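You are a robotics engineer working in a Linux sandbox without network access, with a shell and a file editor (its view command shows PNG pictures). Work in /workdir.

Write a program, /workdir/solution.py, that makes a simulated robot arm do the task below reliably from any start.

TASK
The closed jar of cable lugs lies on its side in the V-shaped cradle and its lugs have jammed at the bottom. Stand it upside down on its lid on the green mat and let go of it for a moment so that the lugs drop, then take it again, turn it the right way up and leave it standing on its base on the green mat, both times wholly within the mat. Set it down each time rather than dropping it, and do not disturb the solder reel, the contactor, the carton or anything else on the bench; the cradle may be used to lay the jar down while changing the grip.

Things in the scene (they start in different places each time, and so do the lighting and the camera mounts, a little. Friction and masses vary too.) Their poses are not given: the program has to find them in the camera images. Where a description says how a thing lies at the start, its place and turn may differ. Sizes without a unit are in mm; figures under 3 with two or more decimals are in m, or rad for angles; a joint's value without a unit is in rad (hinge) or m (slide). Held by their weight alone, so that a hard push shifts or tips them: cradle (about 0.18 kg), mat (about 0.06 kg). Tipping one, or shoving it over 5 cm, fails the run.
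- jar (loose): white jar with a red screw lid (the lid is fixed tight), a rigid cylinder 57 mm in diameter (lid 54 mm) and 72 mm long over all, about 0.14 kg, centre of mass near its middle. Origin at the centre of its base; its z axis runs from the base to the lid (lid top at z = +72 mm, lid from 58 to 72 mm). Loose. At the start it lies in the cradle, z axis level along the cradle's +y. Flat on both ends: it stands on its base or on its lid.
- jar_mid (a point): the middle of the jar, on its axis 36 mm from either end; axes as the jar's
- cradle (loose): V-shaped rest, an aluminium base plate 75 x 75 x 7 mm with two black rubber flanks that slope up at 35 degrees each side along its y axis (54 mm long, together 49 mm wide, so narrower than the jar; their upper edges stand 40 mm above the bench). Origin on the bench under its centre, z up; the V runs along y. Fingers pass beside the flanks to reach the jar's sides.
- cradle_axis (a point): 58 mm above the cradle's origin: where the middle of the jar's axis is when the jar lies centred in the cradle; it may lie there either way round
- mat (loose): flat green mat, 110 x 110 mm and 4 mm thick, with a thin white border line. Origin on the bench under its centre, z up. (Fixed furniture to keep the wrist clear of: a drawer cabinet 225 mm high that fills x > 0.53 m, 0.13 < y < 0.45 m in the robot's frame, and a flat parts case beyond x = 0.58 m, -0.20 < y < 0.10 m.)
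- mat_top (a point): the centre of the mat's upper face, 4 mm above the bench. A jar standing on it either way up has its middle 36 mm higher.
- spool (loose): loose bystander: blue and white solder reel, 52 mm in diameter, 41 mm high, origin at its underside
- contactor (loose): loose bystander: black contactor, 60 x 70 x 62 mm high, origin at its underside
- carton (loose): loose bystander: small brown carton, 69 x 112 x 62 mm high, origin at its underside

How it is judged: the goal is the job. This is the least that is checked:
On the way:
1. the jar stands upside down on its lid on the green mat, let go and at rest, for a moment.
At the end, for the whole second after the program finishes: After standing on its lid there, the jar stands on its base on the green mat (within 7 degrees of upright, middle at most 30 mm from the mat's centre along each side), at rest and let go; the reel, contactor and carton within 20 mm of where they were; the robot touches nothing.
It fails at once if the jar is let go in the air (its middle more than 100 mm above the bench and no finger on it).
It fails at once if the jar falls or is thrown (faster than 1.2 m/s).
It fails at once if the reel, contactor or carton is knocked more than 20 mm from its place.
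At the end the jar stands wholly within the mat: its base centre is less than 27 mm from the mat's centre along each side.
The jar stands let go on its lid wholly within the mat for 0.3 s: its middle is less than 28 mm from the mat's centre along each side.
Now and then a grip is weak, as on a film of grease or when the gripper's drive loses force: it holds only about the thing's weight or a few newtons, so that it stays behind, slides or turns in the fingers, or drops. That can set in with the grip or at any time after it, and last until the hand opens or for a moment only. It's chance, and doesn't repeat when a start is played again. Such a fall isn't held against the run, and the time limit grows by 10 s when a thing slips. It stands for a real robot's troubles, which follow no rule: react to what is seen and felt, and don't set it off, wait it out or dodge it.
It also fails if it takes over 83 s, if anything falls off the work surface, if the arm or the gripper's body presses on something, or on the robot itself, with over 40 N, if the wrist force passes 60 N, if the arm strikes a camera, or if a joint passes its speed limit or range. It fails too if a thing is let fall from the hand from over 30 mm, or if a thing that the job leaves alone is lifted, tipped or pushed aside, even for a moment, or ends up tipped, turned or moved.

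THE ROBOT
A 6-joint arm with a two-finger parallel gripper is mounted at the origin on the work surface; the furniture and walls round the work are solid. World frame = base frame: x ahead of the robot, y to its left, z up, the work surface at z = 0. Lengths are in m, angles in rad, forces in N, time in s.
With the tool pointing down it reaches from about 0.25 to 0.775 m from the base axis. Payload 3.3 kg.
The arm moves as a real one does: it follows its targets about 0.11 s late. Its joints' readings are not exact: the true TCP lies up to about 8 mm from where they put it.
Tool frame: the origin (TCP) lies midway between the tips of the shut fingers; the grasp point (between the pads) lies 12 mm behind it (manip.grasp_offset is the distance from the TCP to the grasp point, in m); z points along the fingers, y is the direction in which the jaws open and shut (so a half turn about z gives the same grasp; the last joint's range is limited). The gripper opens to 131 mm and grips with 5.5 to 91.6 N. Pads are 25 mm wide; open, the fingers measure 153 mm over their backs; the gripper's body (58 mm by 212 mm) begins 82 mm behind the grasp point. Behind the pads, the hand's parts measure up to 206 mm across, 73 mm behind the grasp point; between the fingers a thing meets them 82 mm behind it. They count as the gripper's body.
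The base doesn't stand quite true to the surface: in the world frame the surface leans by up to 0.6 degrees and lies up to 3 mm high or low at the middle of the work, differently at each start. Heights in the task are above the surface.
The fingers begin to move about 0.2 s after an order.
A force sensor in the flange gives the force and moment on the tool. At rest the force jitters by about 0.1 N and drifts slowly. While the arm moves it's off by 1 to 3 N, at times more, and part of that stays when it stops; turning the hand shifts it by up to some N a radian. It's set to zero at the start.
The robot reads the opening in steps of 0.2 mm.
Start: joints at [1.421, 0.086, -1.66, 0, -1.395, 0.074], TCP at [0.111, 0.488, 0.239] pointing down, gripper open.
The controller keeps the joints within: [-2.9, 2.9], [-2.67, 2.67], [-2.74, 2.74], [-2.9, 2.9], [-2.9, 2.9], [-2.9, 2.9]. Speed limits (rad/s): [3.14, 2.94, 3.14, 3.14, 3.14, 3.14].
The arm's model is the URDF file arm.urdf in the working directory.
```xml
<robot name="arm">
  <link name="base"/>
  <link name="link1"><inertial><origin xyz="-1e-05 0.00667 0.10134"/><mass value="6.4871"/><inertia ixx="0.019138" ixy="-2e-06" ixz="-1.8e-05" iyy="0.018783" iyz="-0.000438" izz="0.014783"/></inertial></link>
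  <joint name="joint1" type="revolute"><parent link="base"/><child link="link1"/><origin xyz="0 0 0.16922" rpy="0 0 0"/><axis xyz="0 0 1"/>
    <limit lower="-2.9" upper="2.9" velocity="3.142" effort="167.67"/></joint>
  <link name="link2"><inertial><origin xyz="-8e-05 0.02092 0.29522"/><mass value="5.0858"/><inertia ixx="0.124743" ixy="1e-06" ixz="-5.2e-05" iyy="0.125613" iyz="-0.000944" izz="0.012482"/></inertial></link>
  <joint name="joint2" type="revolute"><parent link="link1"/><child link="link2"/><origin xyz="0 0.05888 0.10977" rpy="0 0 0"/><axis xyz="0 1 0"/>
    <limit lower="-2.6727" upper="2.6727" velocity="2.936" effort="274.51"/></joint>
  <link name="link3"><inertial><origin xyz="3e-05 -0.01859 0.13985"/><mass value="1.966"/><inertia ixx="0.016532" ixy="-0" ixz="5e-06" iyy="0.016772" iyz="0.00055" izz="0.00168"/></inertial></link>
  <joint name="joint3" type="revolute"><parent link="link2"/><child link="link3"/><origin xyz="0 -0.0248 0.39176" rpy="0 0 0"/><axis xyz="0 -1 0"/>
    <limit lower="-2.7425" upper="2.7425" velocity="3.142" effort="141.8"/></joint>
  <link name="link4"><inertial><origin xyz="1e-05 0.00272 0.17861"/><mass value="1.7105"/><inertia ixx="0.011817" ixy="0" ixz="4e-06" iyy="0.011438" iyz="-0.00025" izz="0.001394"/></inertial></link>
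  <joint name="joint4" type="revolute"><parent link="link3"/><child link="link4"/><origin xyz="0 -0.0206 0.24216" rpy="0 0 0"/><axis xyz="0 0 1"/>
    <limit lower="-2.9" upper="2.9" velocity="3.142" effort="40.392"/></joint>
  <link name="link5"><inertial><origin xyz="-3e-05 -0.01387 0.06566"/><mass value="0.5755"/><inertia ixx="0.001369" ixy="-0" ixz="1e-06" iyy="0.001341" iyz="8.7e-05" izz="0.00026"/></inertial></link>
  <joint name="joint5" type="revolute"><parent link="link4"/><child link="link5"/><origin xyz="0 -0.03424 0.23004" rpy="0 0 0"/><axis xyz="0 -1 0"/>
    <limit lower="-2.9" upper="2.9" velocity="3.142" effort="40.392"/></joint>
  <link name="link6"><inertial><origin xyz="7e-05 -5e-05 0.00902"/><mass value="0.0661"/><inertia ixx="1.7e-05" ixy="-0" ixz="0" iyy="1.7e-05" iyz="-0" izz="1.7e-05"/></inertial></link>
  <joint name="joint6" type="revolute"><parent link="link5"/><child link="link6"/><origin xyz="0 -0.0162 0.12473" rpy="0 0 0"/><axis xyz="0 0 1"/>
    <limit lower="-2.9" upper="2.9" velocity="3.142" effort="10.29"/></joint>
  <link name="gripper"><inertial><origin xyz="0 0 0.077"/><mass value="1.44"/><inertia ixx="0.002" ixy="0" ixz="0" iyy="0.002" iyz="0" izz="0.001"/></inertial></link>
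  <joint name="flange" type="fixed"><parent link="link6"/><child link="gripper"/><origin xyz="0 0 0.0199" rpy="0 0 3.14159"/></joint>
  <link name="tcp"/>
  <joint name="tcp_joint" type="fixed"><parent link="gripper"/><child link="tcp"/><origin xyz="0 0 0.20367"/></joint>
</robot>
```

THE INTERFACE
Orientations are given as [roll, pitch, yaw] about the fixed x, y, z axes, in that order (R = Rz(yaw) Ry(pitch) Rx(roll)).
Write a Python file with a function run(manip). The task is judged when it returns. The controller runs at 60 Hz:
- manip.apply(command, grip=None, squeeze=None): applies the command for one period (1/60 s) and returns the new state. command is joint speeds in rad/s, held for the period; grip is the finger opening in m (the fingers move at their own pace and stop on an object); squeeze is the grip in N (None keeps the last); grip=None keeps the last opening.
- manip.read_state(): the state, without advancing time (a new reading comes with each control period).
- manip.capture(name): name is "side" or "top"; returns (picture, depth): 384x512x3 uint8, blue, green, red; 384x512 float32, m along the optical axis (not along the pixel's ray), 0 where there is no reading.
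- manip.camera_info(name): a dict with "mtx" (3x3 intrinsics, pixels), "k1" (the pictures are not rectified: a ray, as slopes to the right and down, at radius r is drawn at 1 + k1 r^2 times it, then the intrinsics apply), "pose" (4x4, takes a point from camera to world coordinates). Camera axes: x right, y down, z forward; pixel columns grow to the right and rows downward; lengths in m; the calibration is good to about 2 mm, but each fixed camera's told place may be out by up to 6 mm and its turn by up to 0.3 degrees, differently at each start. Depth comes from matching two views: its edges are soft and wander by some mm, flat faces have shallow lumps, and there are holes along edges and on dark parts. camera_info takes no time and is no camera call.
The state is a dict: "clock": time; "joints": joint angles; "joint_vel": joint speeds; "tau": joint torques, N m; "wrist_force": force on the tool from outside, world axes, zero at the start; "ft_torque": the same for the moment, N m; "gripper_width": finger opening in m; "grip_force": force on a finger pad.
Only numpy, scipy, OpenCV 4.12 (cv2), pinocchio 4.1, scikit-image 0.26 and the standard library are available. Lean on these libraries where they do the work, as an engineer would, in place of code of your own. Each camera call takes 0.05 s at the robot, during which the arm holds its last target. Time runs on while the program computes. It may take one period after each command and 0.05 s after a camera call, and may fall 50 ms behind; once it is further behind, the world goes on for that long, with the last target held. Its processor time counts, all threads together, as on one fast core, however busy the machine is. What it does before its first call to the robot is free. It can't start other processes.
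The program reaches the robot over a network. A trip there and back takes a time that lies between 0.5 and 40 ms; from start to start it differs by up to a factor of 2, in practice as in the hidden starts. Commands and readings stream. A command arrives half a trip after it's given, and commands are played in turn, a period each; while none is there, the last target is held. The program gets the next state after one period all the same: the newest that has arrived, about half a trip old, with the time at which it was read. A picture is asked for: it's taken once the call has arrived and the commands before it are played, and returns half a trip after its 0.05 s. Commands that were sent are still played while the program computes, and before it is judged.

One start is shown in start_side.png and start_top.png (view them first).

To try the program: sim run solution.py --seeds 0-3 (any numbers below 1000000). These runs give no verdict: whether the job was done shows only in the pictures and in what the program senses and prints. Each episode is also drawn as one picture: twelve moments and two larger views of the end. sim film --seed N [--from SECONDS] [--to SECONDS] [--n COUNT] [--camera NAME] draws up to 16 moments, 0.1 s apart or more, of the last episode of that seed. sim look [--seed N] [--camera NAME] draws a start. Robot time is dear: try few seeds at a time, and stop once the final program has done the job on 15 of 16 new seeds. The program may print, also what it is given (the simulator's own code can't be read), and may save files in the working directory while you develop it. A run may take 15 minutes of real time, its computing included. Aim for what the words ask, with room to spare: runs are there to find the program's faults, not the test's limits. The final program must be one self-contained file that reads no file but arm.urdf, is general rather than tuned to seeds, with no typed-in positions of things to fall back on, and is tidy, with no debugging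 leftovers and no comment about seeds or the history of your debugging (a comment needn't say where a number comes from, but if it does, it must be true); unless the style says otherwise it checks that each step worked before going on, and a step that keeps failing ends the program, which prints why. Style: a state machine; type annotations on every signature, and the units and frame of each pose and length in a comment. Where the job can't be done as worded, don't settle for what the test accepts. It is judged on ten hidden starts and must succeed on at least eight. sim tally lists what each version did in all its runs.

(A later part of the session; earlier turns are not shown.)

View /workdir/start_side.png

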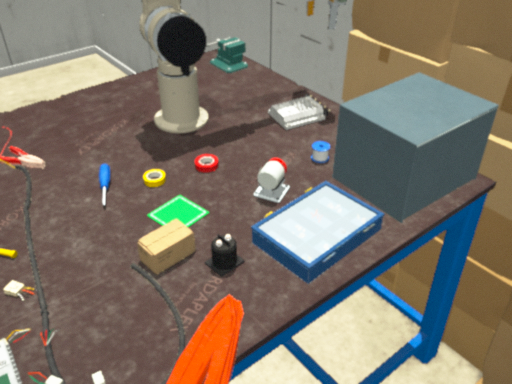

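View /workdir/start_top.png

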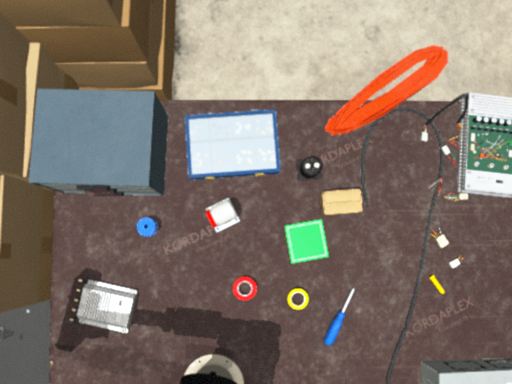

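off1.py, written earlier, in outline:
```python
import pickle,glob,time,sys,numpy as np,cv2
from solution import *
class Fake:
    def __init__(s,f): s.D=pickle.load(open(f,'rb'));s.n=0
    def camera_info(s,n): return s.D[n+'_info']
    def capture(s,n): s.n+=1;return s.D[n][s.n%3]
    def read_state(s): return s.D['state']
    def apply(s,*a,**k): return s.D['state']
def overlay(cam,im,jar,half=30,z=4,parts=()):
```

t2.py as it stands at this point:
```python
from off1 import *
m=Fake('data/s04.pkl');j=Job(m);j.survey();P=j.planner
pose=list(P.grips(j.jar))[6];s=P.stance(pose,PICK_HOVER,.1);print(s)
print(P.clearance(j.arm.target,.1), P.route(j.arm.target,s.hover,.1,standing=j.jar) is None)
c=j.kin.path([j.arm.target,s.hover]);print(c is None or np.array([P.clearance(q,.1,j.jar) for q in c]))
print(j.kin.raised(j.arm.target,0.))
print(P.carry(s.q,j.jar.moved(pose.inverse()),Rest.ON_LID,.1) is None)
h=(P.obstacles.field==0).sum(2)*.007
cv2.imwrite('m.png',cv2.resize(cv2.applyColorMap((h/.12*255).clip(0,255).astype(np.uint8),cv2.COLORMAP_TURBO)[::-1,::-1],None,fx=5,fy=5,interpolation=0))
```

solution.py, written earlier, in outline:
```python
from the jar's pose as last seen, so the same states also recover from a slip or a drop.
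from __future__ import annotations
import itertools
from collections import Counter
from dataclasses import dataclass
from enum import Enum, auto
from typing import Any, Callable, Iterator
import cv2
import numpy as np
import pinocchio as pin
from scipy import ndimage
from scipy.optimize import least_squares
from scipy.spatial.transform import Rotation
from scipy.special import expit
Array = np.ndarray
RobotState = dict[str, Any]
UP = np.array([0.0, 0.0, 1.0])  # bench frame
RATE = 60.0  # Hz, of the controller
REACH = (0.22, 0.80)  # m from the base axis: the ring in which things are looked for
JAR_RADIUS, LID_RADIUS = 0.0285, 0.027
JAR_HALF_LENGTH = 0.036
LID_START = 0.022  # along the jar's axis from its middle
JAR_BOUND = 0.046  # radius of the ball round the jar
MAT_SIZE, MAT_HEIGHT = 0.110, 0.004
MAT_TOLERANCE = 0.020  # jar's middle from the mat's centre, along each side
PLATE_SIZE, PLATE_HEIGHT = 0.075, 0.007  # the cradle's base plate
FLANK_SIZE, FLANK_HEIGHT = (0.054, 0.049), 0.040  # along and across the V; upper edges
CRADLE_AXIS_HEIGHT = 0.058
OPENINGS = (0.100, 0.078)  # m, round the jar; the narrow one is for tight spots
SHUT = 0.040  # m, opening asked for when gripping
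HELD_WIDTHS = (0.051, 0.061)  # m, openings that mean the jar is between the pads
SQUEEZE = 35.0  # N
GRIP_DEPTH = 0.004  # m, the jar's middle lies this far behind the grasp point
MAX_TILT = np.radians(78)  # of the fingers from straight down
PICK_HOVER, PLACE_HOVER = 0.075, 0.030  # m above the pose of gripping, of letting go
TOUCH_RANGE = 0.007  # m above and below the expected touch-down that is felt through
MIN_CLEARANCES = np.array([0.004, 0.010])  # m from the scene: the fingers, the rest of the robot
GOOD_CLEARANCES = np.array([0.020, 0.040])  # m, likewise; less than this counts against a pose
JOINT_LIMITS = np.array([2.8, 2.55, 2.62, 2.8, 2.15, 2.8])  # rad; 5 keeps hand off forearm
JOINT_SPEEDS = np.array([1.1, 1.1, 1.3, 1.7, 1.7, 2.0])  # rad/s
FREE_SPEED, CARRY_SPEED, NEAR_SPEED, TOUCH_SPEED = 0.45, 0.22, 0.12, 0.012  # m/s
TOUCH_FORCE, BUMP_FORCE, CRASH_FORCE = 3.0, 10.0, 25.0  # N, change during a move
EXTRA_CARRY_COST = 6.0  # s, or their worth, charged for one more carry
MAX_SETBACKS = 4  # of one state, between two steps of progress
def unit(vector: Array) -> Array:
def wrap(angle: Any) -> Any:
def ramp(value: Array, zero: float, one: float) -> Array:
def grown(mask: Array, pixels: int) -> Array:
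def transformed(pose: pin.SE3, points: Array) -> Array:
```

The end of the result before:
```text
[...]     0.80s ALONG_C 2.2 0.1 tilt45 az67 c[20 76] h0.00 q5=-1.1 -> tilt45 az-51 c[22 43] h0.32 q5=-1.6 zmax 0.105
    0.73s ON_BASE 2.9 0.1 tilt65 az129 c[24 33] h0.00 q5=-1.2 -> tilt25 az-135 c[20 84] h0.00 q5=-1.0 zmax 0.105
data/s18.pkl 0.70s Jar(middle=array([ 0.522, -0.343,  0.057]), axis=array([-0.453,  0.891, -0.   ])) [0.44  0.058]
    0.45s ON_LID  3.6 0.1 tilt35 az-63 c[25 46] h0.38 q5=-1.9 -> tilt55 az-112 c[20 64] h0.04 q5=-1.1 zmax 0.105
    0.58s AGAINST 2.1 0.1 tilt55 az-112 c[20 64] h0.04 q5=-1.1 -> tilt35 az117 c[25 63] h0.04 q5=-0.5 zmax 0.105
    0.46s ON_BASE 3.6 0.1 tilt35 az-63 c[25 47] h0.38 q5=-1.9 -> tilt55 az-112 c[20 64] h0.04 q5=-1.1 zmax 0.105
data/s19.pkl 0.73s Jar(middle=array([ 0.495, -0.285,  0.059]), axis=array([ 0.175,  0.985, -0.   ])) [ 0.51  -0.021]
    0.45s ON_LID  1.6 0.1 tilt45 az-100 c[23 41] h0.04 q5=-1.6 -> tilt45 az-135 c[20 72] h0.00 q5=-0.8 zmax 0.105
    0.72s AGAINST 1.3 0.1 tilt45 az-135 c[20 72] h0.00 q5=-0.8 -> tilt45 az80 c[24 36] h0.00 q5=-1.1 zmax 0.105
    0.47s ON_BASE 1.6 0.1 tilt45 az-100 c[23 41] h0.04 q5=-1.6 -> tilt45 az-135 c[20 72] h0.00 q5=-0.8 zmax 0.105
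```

```bash
cd /workdir; cat > t2.py <<'E'
from off1 import *
for sd in(6,1):
  m=Fake(f'data/s{sd:02d}.pkl');j=Job(m);j.survey();P=j.planner
  for pose in list(P.grips(j.jar))[:17]:
    q=j.kin.solve(pose);s=P.stance(pose,PICK_HOVER,.1)
    print(q,q is not None and tilt(j,q),s and (s.cost,s.hover-s.q))
  if sd==6:
    G=list(P.grips(j.jar));a=P.stance(G[4],PICK_HOVER,.1);b=P.stance(G[13],PICK_HOVER,.1)
    c=j.kin.line(a.hover,b.hover);print(c is None or np.array([P.clearances(q,.1,j.jar) for q in c]).T)
jar=Jar(P.target(Rest.ON_LID),-UP)
import solution
for r in IN_CRADLE:
  for pose in P.grips(jar):
    held=jar.moved(pose.inverse());s=P.stance(pose,PICK_HOVER,.1)
    if s and s.cost<1.5:
      for put in P.set_downs(held,r,.1): print(r.name,tilt(j,s.q),s.cost,tilt(j,put.q),put.cost,P.route(s.q,put.hover,.1,held=held) is not None)
E
python3 t2.py | cut -c1-220
```

```text
[-0.486  0.207 -1.976 -0.    -0.958  0.857] tilt0 az82 c[24 90] h0.25 q5=-1.0 (np.float64(1.0), array([ 0.   , -0.104,  0.065,  0.   , -0.169, -0.   ]))
None False None
[-0.823  1.029 -1.13   0.519 -2.005  0.473] tilt65 az-77 c[25 43] h0.08 q5=-2.0 (np.float64(2.173957464086421), array([-0.001, -0.115, -0.017,  0.025, -0.085,  0.056]))
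[-0.8    0.893 -1.254  0.456 -1.85   0.467] tilt55 az-77 c[25 58] h0.17 q5=-1.8 (np.float64(1.1464599324573106), array([-0.001, -0.107,  0.005,  0.017, -0.1  ,  0.052]))
[-0.769  0.756 -1.383  0.397 -1.691  0.479] tilt45 az-77 c[26 69] h0.25 q5=-1.7 (np.float64(1.0), array([-0.   , -0.101,  0.022,  0.008, -0.113,  0.049]))
[-0.728  0.622 -1.514  0.337 -1.528  0.509] tilt35 az-77 c[25 75] h0.25 q5=-1.5 (np.float64(1.0), array([-0.   , -0.097,  0.036,  0.001, -0.126,  0.044]))
[-0.676  0.491 -1.646  0.27  -1.363  0.562] tilt25 az-77 c[25 81] h0.21 q5=-1.4 (np.float64(0.8333333333333333), array([ 0.   , -0.096,  0.047, -0.005, -0.138,  0.038]))
[-0.611  0.368 -1.778  0.187 -1.197  0.646] tilt15 az-77 c[25 86] h0.43 q5=-1.2 (np.float64(1.7222222222222223), array([ 0.   , -0.097,  0.056, -0.009, -0.15 ,  0.029]))
[-0.532  0.257 -1.911  0.074 -1.035  0.772] tilt5 az-77 c[24 91] h0.25 q5=-1.0 (np.float64(1.0), array([ 0.   , -0.101,  0.063, -0.006, -0.163,  0.013]))
[-0.438  0.163 -2.042 -0.089 -0.885  0.96 ] tilt5 az103 c[24 70] h0.25 q5=-0.9 (np.float64(1.0), array([ 0.   , -0.108,  0.067,  0.01 , -0.174, -0.018]))
[-0.334  0.094 -2.171 -0.323 -0.762  1.231] tilt15 az103 c[25 33] h0.21 q5=-0.8 (np.float64(1.2050453363441032), array([ 0.002, -0.12 ,  0.07 ,  0.049, -0.182, -0.072]))
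[-0.232  0.059 -2.291 -0.636 -0.691  1.588] tilt25 az103 c[25  5] h0.12 q5=-0.7 None
[-0.142  0.069 -2.388 -0.982 -0.699  1.982] tilt35 az103 c[ 25 -11] h0.04 q5=-0.7 None
[-0.06   0.131 -2.45  -1.275 -0.788  2.338] tilt45 az103 c[ 25 -14] h0.00 q5=-0.8 None
[ 0.018  0.245 -2.475 -1.472 -0.936  2.621] tilt55 az103 c[25 -2] h0.00 q5=-0.9 None
None False None
None False None
Traceback (most recent call last):
  File "/workdir/t2.py", line 9, in <module>
    c=j.kin.line(a.hover,b.hover);print(c is None or np.array([P.clearances(q,.1,j.jar) for q in c]).T)
                         ^^^^^^^
AttributeError: 'NoneType' object has no attribute 'hover'
```

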